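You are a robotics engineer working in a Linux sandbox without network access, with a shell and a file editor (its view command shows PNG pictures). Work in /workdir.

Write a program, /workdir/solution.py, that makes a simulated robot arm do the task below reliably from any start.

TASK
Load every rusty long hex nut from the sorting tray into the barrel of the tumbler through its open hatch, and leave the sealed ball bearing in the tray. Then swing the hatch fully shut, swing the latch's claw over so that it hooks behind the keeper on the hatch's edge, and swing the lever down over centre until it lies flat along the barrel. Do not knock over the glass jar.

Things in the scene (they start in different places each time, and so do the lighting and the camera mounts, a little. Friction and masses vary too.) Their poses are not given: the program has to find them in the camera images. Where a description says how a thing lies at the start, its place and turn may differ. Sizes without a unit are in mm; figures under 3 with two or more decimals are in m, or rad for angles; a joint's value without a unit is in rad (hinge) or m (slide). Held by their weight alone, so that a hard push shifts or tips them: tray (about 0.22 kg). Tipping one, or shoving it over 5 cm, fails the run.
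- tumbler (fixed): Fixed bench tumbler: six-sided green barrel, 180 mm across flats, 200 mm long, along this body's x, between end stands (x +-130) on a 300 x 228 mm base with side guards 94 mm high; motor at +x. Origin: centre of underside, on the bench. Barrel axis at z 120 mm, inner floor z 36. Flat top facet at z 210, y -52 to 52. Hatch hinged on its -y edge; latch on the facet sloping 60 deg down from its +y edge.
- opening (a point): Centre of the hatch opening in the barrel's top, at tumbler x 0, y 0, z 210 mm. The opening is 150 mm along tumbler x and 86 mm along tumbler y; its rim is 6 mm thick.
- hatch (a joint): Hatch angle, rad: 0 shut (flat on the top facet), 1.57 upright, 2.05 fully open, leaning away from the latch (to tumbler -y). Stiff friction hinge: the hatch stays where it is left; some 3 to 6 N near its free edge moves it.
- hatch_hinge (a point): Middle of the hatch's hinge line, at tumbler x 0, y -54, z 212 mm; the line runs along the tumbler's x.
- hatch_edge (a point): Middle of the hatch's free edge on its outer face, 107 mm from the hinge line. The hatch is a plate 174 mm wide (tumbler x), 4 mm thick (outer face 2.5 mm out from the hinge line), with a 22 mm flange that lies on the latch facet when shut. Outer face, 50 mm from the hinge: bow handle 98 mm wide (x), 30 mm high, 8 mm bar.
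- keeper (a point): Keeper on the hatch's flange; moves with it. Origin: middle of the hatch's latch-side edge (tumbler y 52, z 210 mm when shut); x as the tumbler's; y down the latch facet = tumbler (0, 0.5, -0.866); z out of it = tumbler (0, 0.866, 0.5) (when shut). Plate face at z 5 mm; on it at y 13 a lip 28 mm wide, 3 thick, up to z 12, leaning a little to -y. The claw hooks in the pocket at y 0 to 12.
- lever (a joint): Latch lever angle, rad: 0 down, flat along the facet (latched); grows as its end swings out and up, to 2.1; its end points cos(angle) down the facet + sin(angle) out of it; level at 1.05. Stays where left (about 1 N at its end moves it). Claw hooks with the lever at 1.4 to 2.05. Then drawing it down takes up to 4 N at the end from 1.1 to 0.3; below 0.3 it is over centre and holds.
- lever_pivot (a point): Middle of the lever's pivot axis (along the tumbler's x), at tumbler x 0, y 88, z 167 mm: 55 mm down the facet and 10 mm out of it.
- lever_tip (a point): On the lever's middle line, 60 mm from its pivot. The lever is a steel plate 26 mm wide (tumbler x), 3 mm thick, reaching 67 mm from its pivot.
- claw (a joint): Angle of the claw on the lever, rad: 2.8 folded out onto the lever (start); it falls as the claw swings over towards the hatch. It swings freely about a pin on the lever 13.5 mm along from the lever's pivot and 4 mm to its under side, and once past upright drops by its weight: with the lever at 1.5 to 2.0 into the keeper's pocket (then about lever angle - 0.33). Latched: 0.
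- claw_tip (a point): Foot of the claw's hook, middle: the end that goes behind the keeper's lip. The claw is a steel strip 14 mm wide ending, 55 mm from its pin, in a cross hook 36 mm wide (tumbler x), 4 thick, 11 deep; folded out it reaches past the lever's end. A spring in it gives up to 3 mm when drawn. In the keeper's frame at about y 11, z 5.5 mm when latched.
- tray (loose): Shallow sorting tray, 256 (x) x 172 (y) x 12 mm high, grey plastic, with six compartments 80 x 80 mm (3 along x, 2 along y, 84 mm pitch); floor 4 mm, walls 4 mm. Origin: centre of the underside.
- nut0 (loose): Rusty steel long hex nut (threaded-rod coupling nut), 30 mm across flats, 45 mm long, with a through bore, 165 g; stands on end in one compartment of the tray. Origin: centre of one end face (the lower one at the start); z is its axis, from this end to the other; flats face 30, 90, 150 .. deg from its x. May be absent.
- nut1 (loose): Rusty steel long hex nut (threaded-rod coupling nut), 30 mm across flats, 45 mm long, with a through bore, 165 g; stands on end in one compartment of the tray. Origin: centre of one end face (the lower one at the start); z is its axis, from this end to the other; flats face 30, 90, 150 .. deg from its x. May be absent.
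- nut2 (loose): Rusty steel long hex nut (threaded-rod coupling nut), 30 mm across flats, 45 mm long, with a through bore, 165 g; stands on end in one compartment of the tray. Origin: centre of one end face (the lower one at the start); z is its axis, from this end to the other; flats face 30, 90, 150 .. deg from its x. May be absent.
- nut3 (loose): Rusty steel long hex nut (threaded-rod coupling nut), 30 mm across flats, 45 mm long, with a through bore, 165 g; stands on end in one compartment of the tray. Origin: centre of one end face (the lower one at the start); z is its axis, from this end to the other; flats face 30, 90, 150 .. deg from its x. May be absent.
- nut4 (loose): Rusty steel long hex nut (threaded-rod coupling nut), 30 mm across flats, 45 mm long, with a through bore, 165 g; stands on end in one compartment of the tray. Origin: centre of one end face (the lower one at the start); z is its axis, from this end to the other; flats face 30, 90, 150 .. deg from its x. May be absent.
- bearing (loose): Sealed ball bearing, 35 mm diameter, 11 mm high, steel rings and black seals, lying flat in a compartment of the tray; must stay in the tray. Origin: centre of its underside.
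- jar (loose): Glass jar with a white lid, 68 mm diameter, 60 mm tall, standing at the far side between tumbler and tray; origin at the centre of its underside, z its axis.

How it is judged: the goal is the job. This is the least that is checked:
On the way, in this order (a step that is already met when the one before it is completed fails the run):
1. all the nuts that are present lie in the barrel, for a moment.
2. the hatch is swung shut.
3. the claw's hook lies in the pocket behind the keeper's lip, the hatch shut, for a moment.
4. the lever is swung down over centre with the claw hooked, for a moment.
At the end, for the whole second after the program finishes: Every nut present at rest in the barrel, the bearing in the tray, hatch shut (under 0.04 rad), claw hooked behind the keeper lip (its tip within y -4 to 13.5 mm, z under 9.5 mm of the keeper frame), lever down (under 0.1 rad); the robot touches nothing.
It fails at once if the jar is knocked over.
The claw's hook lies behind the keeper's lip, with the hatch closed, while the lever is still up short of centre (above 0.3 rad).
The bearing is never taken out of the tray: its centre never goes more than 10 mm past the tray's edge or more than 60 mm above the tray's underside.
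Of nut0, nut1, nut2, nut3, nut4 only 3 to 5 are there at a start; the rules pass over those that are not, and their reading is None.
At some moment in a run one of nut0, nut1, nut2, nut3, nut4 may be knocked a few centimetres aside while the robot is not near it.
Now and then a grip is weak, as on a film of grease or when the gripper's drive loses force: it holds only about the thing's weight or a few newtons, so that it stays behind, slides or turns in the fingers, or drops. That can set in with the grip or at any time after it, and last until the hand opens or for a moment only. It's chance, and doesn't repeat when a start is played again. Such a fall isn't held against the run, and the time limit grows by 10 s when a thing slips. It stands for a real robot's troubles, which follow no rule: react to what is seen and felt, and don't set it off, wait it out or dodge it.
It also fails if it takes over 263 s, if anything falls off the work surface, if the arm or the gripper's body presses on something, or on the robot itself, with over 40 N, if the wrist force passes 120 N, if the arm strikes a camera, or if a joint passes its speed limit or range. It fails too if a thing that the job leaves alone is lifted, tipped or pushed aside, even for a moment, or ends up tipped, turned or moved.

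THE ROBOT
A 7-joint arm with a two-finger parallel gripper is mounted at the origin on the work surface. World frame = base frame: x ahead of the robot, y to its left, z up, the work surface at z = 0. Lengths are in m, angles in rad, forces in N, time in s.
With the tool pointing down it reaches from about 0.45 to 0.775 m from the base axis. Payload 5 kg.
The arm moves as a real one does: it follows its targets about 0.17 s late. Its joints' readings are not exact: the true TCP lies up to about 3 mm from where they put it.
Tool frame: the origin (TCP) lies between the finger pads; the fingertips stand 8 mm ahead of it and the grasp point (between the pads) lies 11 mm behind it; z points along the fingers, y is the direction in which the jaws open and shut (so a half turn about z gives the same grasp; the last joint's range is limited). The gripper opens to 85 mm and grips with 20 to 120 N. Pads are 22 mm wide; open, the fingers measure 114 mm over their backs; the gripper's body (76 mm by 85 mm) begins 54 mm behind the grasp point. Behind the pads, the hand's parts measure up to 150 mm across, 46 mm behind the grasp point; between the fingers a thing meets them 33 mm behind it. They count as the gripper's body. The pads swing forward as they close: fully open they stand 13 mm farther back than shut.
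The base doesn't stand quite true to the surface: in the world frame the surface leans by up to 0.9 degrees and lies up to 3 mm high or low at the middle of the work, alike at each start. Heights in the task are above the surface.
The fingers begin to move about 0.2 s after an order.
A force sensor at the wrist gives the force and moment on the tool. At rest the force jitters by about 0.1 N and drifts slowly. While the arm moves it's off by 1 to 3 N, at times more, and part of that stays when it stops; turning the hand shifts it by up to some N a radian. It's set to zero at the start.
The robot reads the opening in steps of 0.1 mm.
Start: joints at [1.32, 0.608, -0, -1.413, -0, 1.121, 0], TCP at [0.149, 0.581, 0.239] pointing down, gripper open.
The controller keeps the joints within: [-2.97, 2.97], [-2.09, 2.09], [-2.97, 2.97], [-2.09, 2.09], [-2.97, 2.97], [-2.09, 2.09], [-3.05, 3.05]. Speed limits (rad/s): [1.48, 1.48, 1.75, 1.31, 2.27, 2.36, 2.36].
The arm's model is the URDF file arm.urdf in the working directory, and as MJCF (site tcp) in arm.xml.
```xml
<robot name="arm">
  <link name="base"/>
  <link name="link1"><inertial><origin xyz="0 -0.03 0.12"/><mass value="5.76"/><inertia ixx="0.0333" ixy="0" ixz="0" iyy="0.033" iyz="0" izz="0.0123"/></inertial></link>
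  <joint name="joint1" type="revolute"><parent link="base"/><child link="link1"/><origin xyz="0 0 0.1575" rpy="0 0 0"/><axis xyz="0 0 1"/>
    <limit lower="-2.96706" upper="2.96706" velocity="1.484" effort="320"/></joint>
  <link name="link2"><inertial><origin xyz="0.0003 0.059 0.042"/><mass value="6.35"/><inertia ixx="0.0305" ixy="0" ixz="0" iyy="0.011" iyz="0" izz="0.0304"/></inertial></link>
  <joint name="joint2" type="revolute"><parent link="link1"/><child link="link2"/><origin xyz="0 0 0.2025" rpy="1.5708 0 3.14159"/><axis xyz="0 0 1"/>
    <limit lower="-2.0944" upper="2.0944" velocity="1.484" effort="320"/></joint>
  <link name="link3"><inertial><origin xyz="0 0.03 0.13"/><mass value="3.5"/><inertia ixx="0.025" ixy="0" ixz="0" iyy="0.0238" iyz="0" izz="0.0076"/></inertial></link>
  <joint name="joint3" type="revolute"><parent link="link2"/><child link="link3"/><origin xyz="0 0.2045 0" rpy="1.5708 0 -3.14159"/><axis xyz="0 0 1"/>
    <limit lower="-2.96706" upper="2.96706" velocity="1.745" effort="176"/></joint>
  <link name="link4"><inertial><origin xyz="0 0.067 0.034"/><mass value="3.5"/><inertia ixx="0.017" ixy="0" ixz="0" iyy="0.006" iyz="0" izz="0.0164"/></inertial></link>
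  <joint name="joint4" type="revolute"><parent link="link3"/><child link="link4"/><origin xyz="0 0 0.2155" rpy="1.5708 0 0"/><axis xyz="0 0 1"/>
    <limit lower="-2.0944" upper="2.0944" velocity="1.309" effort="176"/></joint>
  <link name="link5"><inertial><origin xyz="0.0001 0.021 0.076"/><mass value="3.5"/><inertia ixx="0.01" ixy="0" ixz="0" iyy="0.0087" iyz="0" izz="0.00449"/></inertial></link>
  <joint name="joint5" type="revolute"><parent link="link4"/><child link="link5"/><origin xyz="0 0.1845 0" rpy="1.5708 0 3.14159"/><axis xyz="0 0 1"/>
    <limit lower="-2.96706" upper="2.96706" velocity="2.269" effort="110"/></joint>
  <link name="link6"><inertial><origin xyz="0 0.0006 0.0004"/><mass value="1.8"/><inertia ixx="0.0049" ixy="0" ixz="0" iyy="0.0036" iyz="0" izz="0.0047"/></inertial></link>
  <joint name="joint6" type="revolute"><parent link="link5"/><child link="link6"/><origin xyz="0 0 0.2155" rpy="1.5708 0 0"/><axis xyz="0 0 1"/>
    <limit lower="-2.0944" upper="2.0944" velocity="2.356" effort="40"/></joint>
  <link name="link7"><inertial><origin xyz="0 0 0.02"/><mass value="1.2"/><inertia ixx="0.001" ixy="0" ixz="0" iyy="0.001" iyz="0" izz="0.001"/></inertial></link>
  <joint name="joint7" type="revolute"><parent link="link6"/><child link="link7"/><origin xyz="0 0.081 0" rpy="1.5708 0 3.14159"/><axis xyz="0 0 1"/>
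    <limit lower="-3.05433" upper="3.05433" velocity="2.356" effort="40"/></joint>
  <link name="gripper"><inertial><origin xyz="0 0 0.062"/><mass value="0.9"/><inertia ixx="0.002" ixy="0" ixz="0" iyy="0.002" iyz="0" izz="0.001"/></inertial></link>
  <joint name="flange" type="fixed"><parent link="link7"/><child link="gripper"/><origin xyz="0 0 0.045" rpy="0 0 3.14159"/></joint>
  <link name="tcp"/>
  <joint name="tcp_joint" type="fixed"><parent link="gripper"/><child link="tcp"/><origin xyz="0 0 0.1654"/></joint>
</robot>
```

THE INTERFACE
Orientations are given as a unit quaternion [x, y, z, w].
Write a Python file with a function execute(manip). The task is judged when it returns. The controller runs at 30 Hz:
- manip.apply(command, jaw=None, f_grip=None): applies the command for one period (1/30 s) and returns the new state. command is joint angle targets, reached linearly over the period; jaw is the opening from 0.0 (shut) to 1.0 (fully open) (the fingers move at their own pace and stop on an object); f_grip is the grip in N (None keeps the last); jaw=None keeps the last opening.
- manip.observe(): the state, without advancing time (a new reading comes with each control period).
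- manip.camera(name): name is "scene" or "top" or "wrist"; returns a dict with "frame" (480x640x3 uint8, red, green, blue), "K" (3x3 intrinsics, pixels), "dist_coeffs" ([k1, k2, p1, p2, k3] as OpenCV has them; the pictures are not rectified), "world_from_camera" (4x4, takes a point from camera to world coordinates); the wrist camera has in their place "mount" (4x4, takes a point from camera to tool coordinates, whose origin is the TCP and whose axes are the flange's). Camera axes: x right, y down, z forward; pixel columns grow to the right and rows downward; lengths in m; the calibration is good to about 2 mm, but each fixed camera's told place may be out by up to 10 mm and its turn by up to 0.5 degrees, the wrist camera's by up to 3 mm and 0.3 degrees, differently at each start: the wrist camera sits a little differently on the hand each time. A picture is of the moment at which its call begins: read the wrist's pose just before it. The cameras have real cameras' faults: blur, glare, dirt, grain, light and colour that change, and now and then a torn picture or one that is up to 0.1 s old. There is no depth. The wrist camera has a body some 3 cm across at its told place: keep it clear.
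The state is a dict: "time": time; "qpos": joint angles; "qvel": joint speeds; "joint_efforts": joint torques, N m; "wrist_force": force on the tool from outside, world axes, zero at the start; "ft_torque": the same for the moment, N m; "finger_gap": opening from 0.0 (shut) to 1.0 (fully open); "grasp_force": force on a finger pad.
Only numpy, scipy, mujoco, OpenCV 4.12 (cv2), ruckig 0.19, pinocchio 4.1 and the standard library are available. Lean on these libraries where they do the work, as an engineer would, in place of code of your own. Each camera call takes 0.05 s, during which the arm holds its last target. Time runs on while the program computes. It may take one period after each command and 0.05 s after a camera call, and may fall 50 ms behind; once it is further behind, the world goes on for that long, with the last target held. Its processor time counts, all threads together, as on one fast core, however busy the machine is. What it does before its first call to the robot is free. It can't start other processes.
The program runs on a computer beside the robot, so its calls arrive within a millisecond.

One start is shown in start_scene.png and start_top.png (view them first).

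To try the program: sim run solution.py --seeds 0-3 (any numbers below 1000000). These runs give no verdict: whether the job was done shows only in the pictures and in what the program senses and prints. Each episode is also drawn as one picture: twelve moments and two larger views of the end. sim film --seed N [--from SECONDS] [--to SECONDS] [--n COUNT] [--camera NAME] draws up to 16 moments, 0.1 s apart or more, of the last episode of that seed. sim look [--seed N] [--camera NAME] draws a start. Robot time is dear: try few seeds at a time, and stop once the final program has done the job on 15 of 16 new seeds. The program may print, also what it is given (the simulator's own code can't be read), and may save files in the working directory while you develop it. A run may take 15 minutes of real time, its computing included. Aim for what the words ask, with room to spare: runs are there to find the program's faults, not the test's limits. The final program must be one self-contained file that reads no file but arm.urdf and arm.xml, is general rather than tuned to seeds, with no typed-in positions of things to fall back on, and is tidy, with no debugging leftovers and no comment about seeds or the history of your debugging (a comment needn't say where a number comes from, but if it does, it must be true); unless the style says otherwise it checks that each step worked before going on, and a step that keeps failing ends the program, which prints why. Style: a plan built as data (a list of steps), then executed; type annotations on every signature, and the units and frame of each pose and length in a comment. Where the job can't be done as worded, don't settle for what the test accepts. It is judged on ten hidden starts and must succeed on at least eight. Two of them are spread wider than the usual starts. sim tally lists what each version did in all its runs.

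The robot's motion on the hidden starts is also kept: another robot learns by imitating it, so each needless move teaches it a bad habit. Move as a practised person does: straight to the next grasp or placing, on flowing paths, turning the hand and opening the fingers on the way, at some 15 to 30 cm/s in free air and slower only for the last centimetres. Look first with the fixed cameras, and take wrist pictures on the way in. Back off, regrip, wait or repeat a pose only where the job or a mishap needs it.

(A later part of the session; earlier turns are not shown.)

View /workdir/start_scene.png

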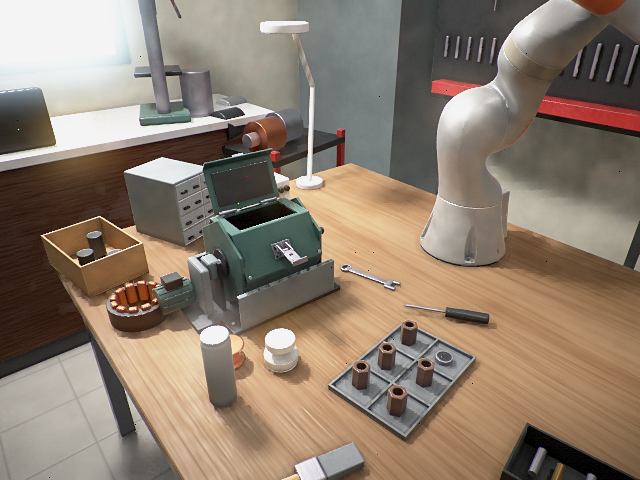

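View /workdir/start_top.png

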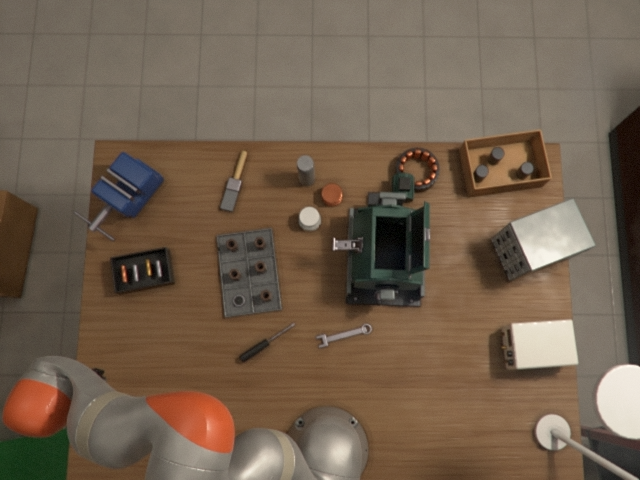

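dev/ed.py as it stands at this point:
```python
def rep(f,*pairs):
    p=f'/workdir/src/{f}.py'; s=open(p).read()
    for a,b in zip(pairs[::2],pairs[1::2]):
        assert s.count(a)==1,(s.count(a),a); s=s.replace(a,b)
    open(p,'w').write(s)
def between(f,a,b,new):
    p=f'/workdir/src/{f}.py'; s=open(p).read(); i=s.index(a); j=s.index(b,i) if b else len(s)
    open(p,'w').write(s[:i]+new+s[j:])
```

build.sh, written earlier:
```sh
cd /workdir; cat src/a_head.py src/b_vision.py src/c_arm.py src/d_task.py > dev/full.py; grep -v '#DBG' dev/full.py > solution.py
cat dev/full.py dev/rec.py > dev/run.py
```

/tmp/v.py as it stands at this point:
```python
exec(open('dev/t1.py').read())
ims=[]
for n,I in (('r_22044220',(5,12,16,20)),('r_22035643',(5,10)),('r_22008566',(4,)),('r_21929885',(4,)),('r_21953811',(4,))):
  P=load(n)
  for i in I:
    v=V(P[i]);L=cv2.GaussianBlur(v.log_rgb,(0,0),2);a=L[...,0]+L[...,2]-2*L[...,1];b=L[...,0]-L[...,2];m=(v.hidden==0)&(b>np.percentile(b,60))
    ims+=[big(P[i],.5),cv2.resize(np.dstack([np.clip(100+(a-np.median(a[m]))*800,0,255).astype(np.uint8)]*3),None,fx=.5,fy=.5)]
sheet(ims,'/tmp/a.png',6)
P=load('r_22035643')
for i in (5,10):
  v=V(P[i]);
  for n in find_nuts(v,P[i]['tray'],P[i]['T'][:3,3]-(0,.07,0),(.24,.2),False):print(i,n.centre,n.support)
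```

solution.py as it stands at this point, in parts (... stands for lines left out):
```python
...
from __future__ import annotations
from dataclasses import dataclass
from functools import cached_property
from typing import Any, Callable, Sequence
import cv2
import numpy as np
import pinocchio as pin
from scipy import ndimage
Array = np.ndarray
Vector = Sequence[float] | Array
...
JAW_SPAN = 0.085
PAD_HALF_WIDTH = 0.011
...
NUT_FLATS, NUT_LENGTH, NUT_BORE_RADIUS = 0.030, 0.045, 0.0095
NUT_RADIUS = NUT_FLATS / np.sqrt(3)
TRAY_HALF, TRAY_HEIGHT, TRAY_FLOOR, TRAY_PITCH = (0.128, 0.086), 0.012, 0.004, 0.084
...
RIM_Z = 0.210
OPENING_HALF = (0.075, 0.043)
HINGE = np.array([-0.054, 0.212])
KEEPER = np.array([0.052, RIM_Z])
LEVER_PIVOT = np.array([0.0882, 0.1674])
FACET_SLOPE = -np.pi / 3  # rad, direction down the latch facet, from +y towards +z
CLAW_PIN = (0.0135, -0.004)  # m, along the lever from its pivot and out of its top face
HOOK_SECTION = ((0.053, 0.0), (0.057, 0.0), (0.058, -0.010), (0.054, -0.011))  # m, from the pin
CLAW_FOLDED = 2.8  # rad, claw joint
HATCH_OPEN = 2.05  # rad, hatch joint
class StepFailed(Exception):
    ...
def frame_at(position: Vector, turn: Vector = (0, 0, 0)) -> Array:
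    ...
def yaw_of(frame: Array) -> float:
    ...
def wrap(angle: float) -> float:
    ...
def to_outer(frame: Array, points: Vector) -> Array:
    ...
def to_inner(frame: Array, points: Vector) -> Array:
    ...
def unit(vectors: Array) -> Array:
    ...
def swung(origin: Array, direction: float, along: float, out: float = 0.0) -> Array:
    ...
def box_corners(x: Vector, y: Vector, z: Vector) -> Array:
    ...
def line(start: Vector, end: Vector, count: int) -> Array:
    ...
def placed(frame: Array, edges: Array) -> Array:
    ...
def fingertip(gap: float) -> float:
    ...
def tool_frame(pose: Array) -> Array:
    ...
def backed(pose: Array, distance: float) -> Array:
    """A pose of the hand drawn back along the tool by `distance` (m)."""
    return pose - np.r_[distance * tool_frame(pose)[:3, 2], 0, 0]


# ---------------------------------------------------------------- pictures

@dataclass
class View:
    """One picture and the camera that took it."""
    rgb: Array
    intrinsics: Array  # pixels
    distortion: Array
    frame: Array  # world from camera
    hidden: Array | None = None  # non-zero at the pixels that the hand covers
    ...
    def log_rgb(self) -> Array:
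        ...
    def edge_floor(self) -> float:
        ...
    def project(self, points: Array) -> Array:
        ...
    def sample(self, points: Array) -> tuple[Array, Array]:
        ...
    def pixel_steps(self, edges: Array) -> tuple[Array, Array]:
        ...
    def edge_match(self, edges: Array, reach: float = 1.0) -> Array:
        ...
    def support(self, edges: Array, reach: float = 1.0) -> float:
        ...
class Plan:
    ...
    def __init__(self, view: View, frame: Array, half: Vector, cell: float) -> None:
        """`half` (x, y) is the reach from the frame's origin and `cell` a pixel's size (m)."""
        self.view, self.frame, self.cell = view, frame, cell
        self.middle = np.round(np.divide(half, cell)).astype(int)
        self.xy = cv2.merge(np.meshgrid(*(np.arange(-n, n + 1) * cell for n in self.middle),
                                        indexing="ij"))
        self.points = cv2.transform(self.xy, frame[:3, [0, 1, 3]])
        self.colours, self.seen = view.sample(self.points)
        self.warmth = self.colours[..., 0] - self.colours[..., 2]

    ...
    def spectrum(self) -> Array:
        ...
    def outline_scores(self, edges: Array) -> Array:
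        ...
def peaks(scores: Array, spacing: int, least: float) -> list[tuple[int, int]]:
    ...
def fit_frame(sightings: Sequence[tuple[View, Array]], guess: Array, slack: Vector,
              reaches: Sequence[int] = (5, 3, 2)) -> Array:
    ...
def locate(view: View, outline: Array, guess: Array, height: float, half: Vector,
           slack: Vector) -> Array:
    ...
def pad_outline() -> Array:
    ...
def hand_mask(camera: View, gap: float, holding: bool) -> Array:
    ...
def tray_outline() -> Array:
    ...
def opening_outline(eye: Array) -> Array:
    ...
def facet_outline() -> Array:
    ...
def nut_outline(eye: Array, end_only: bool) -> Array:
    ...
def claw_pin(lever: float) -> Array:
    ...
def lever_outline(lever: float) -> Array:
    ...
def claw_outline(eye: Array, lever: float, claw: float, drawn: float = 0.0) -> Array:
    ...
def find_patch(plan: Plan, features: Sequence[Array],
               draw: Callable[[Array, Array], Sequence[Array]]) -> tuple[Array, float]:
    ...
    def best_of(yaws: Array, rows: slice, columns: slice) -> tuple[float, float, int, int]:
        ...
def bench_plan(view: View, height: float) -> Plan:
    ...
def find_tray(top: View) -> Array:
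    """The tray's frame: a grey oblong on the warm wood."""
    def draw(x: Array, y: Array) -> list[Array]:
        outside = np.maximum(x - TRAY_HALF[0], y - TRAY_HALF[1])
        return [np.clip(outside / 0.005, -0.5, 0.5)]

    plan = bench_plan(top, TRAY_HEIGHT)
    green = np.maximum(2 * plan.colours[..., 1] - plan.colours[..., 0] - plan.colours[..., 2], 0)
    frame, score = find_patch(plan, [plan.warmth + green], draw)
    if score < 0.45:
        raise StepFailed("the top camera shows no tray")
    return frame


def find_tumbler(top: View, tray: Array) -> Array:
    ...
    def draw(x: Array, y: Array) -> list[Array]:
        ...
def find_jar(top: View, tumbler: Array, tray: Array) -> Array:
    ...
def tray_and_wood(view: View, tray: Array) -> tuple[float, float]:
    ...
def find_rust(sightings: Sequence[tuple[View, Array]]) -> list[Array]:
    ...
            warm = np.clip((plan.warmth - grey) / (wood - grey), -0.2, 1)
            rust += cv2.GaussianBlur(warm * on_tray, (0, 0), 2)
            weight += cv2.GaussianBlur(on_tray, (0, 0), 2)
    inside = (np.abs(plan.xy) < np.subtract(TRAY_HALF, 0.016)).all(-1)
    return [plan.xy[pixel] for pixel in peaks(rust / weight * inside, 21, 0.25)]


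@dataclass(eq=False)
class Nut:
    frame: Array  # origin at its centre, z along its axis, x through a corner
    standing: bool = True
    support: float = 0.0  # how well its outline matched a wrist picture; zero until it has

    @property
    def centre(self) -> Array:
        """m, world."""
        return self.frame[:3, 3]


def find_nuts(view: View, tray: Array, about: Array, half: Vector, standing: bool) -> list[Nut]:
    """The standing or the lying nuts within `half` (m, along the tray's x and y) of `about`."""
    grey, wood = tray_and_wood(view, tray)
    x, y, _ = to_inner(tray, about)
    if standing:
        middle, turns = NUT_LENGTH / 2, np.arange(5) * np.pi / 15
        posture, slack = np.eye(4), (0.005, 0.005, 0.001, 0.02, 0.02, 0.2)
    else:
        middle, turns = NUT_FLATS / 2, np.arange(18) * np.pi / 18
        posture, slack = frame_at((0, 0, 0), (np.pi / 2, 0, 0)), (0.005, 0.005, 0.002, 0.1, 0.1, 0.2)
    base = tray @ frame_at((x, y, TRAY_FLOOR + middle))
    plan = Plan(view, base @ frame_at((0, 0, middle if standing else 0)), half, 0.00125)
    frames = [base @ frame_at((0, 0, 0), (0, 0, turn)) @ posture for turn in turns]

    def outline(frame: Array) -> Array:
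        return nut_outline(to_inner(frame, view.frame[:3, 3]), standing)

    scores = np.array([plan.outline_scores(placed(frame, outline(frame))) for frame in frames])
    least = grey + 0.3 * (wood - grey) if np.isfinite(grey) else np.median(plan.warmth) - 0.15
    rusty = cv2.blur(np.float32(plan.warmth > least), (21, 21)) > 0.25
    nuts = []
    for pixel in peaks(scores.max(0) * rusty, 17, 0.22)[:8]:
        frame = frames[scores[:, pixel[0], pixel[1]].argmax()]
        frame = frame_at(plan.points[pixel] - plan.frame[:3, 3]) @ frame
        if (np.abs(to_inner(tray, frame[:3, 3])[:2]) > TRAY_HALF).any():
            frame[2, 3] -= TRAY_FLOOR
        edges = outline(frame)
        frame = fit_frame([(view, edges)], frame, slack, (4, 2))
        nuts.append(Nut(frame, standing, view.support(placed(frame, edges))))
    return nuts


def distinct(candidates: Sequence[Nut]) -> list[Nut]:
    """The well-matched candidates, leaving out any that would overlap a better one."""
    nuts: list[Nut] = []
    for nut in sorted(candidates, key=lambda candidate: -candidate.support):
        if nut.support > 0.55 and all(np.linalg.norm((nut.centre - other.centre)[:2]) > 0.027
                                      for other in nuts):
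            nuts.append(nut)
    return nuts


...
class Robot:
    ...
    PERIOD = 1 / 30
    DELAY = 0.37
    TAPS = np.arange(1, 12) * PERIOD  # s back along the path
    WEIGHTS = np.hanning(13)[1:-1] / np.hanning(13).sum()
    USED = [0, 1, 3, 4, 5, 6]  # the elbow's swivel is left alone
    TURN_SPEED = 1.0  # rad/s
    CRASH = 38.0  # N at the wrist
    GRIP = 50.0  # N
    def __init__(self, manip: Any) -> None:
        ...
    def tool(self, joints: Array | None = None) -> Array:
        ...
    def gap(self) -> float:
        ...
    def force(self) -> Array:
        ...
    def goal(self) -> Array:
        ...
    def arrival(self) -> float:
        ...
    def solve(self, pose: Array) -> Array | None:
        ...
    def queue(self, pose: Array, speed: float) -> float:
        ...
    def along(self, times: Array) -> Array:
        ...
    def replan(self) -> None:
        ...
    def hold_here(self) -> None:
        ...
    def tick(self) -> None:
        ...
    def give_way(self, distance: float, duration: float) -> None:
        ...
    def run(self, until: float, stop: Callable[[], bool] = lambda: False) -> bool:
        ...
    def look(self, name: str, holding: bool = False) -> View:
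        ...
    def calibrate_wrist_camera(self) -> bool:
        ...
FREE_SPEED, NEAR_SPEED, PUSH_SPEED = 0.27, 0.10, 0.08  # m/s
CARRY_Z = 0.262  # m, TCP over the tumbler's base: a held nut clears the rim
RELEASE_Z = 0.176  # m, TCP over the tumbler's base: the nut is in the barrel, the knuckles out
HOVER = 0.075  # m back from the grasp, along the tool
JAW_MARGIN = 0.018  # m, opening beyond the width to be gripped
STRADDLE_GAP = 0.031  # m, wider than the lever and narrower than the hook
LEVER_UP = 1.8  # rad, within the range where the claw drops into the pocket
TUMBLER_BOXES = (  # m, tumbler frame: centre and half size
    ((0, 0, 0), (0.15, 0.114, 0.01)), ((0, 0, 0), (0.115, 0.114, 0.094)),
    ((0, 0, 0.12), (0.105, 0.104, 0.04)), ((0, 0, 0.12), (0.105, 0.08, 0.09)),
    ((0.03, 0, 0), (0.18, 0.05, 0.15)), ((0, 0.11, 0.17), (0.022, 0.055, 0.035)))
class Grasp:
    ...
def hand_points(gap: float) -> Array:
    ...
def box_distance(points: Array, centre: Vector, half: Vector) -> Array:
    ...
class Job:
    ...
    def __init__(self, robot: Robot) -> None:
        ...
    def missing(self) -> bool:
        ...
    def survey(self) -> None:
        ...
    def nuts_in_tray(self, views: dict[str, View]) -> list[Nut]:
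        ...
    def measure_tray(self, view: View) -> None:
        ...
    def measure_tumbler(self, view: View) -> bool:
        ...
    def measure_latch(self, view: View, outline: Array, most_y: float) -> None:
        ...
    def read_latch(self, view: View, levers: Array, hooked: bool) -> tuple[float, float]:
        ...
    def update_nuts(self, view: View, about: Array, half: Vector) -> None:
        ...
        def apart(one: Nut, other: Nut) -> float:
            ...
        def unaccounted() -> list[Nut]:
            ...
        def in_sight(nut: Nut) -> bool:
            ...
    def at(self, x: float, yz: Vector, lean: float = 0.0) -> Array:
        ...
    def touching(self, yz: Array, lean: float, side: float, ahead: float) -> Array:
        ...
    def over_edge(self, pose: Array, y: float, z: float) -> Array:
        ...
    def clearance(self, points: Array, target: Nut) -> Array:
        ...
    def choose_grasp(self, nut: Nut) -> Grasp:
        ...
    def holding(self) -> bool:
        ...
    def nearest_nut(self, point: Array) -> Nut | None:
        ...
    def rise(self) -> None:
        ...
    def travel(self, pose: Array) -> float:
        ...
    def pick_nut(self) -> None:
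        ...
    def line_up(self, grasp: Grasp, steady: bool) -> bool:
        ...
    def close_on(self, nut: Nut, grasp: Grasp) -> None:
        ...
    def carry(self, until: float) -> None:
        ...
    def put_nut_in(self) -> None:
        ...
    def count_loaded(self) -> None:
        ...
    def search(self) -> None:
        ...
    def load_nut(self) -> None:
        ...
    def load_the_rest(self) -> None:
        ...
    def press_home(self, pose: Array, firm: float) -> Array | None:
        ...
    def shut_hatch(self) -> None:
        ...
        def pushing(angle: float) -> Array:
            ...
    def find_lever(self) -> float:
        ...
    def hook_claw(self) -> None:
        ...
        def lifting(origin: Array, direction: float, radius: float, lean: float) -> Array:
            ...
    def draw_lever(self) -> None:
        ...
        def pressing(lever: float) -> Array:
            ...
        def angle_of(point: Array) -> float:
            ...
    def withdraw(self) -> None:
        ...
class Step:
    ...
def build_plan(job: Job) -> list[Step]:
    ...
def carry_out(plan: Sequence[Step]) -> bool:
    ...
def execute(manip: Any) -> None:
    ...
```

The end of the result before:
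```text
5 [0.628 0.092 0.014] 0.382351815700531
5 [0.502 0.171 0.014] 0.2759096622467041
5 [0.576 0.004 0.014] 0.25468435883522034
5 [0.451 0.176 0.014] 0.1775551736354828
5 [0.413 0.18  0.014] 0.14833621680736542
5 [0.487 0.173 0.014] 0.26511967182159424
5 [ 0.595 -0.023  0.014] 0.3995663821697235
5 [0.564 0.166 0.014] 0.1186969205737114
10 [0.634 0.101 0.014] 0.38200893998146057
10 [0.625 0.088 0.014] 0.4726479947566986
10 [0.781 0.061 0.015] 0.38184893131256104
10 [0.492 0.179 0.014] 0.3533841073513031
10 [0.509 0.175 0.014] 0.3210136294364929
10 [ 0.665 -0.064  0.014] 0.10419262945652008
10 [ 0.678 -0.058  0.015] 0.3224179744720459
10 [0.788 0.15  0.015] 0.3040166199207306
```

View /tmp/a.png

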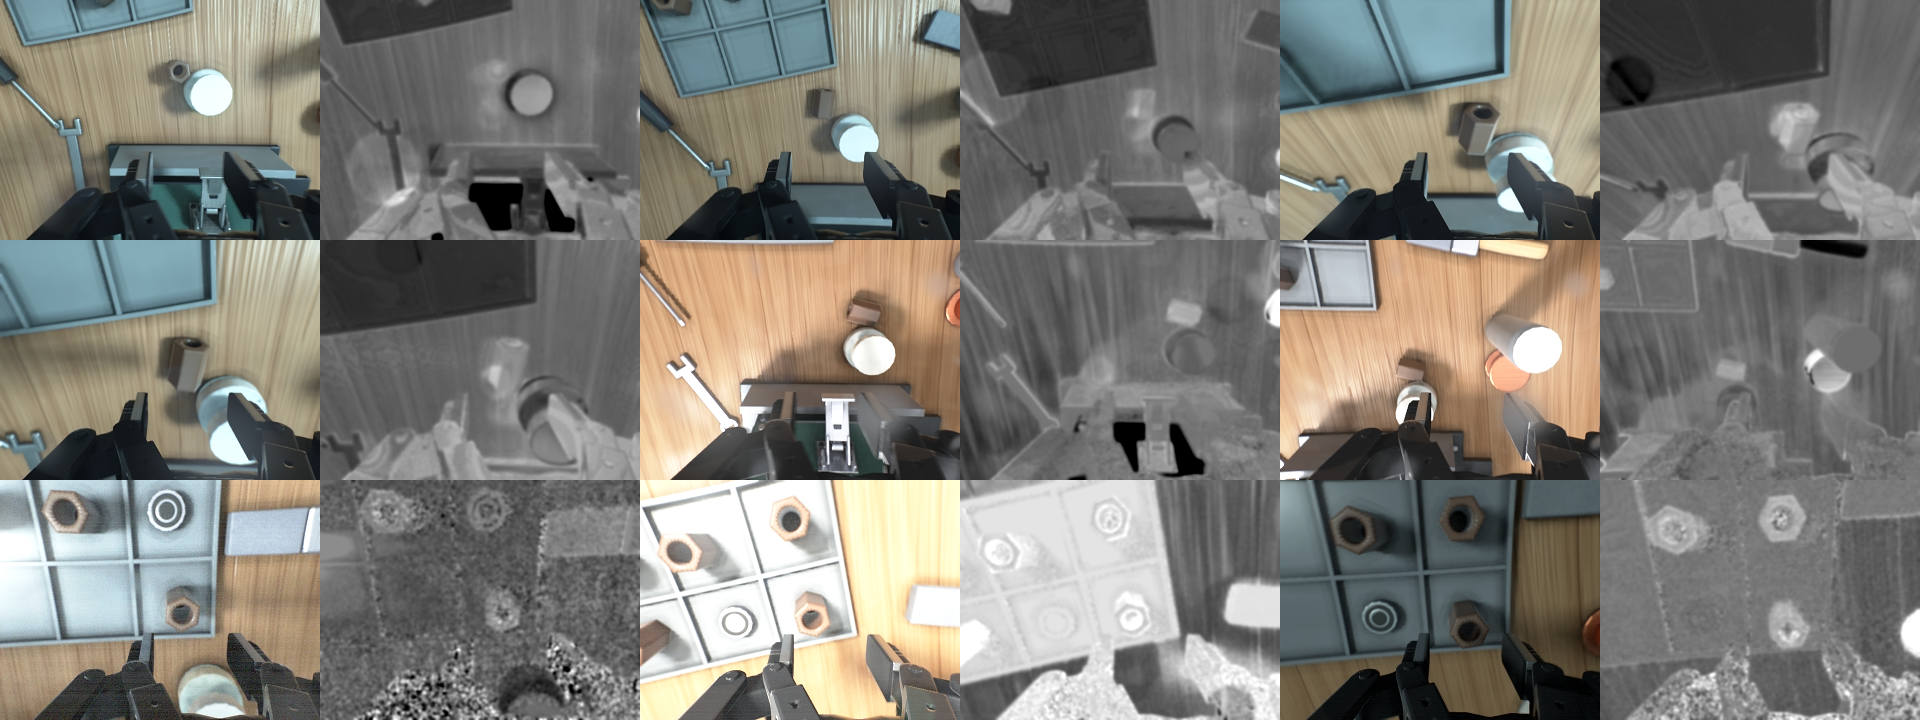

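```bash
cd /workdir; python - <<'E'
import sys,re; sys.path.insert(0,'dev')
from ed import *
between('b_vision','def find_nuts','def distinct','''def rust_map(plan: Plan, tray: Array, strict: bool) -> Array:
    """Where a wrist view's plan is warmer than the tray and, if `strict`, redder than the wood."""
    view = plan.view
    colours = view.log_rgb[::8, ::8][view.hidden[::8, ::8] == 0]
    warmth = colours @ WARMTH
    wood = np.median(colours[warmth >= np.percentile(warmth, 75)], 0)
    grey, _ = tray_and_wood(view, tray)
    contrast = max(wood @ WARMTH - grey, 0.2) if np.isfinite(grey) else 0.4
    rusty = plan.seen & (plan.warmth > wood @ WARMTH - 0.75 * contrast)
    if strict:
        rusty &= cv2.GaussianBlur(plan.colours @ REDNESS, (0, 0), 1.5) > wood @ REDNESS + 0.03
    return cv2.blur(np.float32(rusty), (21, 21)) > (0.4 if strict else 0.25)


def match_nuts(view: View, tray: Array, about: Array, half: Vector, standing: bool,
               spacing: int) -> list[Array]:
    """Rough nut frames, best first and `spacing` cells apart, within `half` (m) of `about`."""
    x, y, _ = to_inner(tray, about)
    if standing:
        height, turns, posture = NUT_LENGTH, np.arange(5) * np.pi / 15, frame_at((0, 0, -NUT_LENGTH / 2))
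    else:
        height, turns, posture = NUT_FLATS / 2, np.arange(24) * np.pi / 24, frame_at((0, 0, 0), (np.pi / 2, 0, 0))
    plan = Plan(view, tray @ frame_at((x, y, TRAY_FLOOR + height)), half, 0.00125)
    frames = [plan.frame @ frame_at((0, 0, 0), (0, 0, turn)) @ posture for turn in turns]
    scores = np.array([plan.outline_scores(placed(frame, nut_outline(
        to_inner(frame, view.frame[:3, 3]), standing))) for frame in frames])
    return [frame_at(plan.points[pixel] - plan.frame[:3, 3]) @ frames[scores[:, *pixel].argmax()]
            for pixel in peaks(scores.max(0) * rust_map(plan, tray, not standing), spacing, 0.15)]


def fit_nut(view: View, tray: Array, rough: Array, standing: bool) -> Nut:
    """Fit a nut from a rough frame at the height of the tray's floor."""
    if (np.abs(to_inner(tray, rough[:3, 3])[:2]) > TRAY_HALF).any():
        eye = view.frame[:3, 3]
        rough = frame_at((rough[:3, 3] - eye) * TRAY_FLOOR / (eye[2] - rough[2, 3])) @ rough
    slack = (0.005, 0.005, 0.001, 0.02, 0.02, 0.2) if standing else (0.005, 0.005, 0.002, 0.1, 0.1, 0.2)
    outline = nut_outline(to_inner(rough, view.frame[:3, 3]), standing)
    frame = fit_frame([(view, outline)], rough, slack, (4, 2) if standing else (4, 3, 2))
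    return Nut(frame, standing, view.support(placed(frame, outline)))


def find_nuts(view: View, tray: Array, about: Array, half: Vector, standing: bool) -> list[Nut]:
    """Standing or lying nuts in a wrist view, within `half` (m, tray x and y) of `about` (world)."""
    rough = match_nuts(view, tray, about, half, standing, 17 if standing else 33)
    if not standing:  # its outline changes with the line of sight, so match again at each place
        rough = [frame for first in rough[:5]
                 for frame in match_nuts(view, tray, first[:3, 3], (0.05, 0.05), False, 5)[:3]]
    return [fit_nut(view, tray, frame, standing) for frame in rough[:8 if standing else None]]


''')
rep('b_vision','self.warmth = self.colours[..., 0] - self.colours[..., 2]','self.warmth = self.colours @ WARMTH','@dataclass\nclass View','''WARMTH = np.float32([1, 0, -1])  # on log colours: wood and rust against grey
REDNESS = np.float32([1, -2, 1])  # on log colours: rust against wood; green is negative


@dataclass
class View''','green = np.maximum(2 * plan.colours[..., 1] - plan.colours[..., 0] - plan.colours[..., 2], 0)','green = np.maximum(-plan.colours @ REDNESS, 0)')
E
sh dev/build.sh; cat > /tmp/v.py <<'E'
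exec(open('dev/t1.py').read())
ims=[]
for n,I in (('r_22044220',(5,11,12,13,14,15,16,17,18,19,20,23)),('r_22035643',(5,6,7,8,9,10,11)),('r_22008566',(4,6)),('r_21929885',(4,11)),('r_21953811',(4,))):
  P=load(n)
  for i in I:
    c=P[i];v=V(c);t=time.process_time();z=c['T'][2,3];ab=c['T'][:3,3]+c['T'][:3,2]*(-z/c['T'][2,2]);h=(.24,.2) if z>.35 else (.12,.12)
    S=find_nuts(v,c['tray'],ab,h,True);L=find_nuts(v,c['tray'],ab,h,False);t=time.process_time()-t
    L.sort(key=lambda n:-n.support);S.sort(key=lambda n:-n.support)
    print(n,i,f'{t:.2f}','S',[round(x.support,2) for x in S[:6]],'L',[(*(x.centre*1000).astype(int).tolist(),round(x.support,2)) for x in L[:4]])
    im=big(c,1)
    for x in L[:1]:dots(im,v,placed(x.frame,nut_outline(to_inner(x.frame,v.frame[:3,3]),False)))
    u=v.project(L[0].centre[None])[0].astype(int).clip(80,(560,400)) if L else (320,240)
    ims.append(cv2.resize(im[u[1]-80:u[1]+80,u[0]-80:u[0]+80],None,fx=2,fy=2))
sheet(ims,'/tmp/a.png',6)
E
python /tmp/v.py
```

View /tmp/a.png

```text
r_22044220 5 1.04 S [0.74, 0.35, 0.28, 0.26, 0.25, 0.21] L [(376, -23, 14, 0.33), (530, 75, 13, 0.31), (546, 39, 13, 0.31), (553, 124, 14, 0.3)]
r_22044220 11 0.69 S [0.56, 0.48, 0.44, 0.33, 0.3, 0.27] L [(535, 131, 13, 0.55), (535, 131, 13, 0.54), (527, 133, 13, 0.53), (532, 137, 13, 0.53)]
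r_22044220 12 0.49 S [0.31, 0.29, 0.27, 0.26, 0.26, 0.24] L [(546, 141, 14, 0.59), (533, 143, 13, 0.51), (536, 132, 13, 0.45), (558, 131, 13, 0.43)]
r_22044220 13 0.61 S [0.33, 0.33, 0.33, 0.31, 0.3, 0.29] L [(526, 145, 13, 0.69), (525, 144, 14, 0.64), (545, 141, 13, 0.56), (545, 141, 13, 0.56)]
r_22044220 14 0.35 S [0.39, 0.39, 0.29, 0.28, 0.28, 0.25] L [(545, 140, 15, 0.73), (539, 153, 13, 0.52), (544, 156, 13, 0.31), (535, 66, 13, 0.3)]
r_22044220 15 0.41 S [0.47, 0.37, 0.31, 0.3, 0.28, 0.22] L [(546, 141, 14, 0.79), (546, 140, 15, 0.77), (545, 140, 15, 0.75), (540, 154, 14, 0.36)]
r_22044220 16 0.26 S [0.46, 0.37, 0.34, 0.27, 0.26, 0.21] L [(546, 140, 15, 0.76), (604, 92, 13, 0.41), (612, 82, 13, 0.37), (534, 156, 15, 0.32)]
r_22044220 17 0.30 S [0.44, 0.38, 0.29, 0.26, 0.23, 0.23] L [(546, 140, 15, 0.78), (535, 156, 15, 0.32), (542, 157, 14, 0.3), (542, 118, 12, 0.29)]
r_22044220 18 0.47 S [0.34, 0.31, 0.29, 0.27, 0.25, 0.22] L [(543, 141, 14, 0.62), (534, 142, 14, 0.55), (523, 142, 13, 0.43), (772, 20, 13, 0.36)]
r_22044220 19 0.36 S [0.3, 0.28, 0.26, 0.25, 0.25, 0.23] L [(545, 142, 15, 0.64), (561, 140, 13, 0.44), (559, 29, 14, 0.37), (559, 18, 15, 0.3)]
r_22044220 20 0.36 S [0.29, 0.27, 0.26, 0.26, 0.25, 0.23] L [(546, 141, 14, 0.77), (546, 143, 15, 0.65), (594, 32, 13, 0.36), (539, 152, 13, 0.32)]
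r_22044220 23 0.68 S [0.61, 0.45, 0.37, 0.31, 0.3, 0.29] L [(764, 20, 13, 0.41), (761, 17, 13, 0.41), (761, 11, 13, 0.41), (470, 46, 14, 0.36)]
r_22035643 5 0.84 S [0.32, 0.31, 0.29, 0.27, 0.21, 0.21] L [(623, 84, 13, 0.67), (765, 72, 14, 0.58), (521, -51, 14, 0.5), (513, -48, 13, 0.39)]
r_22035643 6 0.61 S [0.91, 0.87, 0.79, 0.73, 0.41, 0.4] L [(624, 82, 14, 0.65), (549, 306, 17, 0.5), (630, 102, 14, 0.48), (618, 84, 14, 0.44)]
r_22035643 7 0.61 S [0.82, 0.46, 0.36, 0.31, 0.3, 0.27] L [(460, -70, 14, 0.48), (454, -38, 13, 0.47), (454, -38, 13, 0.46), (445, 177, 13, 0.45)]
r_22035643 8 0.61 S [0.35, 0.31, 0.3, 0.29, 0.27, 0.25] L [(453, -38, 13, 0.39), (453, -38, 13, 0.39), (453, -40, 13, 0.39), (452, -34, 13, 0.37)]
r_22035643 9 0.63 S [0.42, 0.34, 0.32, 0.26, 0.26, 0.26] L [(639, 81, 14, 0.45), (628, 84, 14, 0.35), (442, -38, 14, 0.35), (455, -40, 13, 0.32)]
r_22035643 10 0.58 S [0.41, 0.33, 0.33, 0.3, 0.29, 0.29] L [(631, 102, 13, 0.61), (659, -61, 14, 0.58), (469, 231, 17, 0.55), (624, 83, 13, 0.49)]
r_22035643 11 0.54 S [0.87, 0.87, 0.83, 0.82, 0.42, 0.38] L [(564, 301, 17, 0.52), (536, 304, 17, 0.48), (455, 327, 17, 0.47), (367, 348, 17, 0.41)]
r_22008566 4 0.41 S [0.85, 0.7, 0.35, 0.24, 0.21, 0.19] L [(619, 154, 17, 0.48), (618, 144, 18, 0.45), (507, 254, 18, 0.45), (618, 161, 17, 0.4)]
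r_22008566 6 0.39 S [0.69, 0.56, 0.31, 0.28, 0.27, 0.25] L [(504, 260, 18, 0.45), (422, 269, 19, 0.44), (529, 274, 17, 0.42), (529, 274, 17, 0.42)]
r_21929885 4 0.29 S [0.88, 0.78, 0.77, 0.22, 0.18, 0.17] L [(616, 262, 20, 0.51), (502, 366, 20, 0.39), (617, 368, 20, 0.38), (613, 269, 20, 0.38)]
r_21929885 11 0.30 S [0.86, 0.84, 0.34, 0.32, 0.31, 0.23] L [(416, 373, 20, 0.59), (441, 374, 20, 0.47), (614, 371, 20, 0.45), (616, 387, 22, 0.43)]
r_21953811 4 0.31 S [0.87, 0.82, 0.73, 0.28, 0.23, 0.21] L [(605, 70, 16, 0.61), (606, 70, 16, 0.6), (619, 177, 14, 0.57), (608, 75, 16, 0.49)]
```

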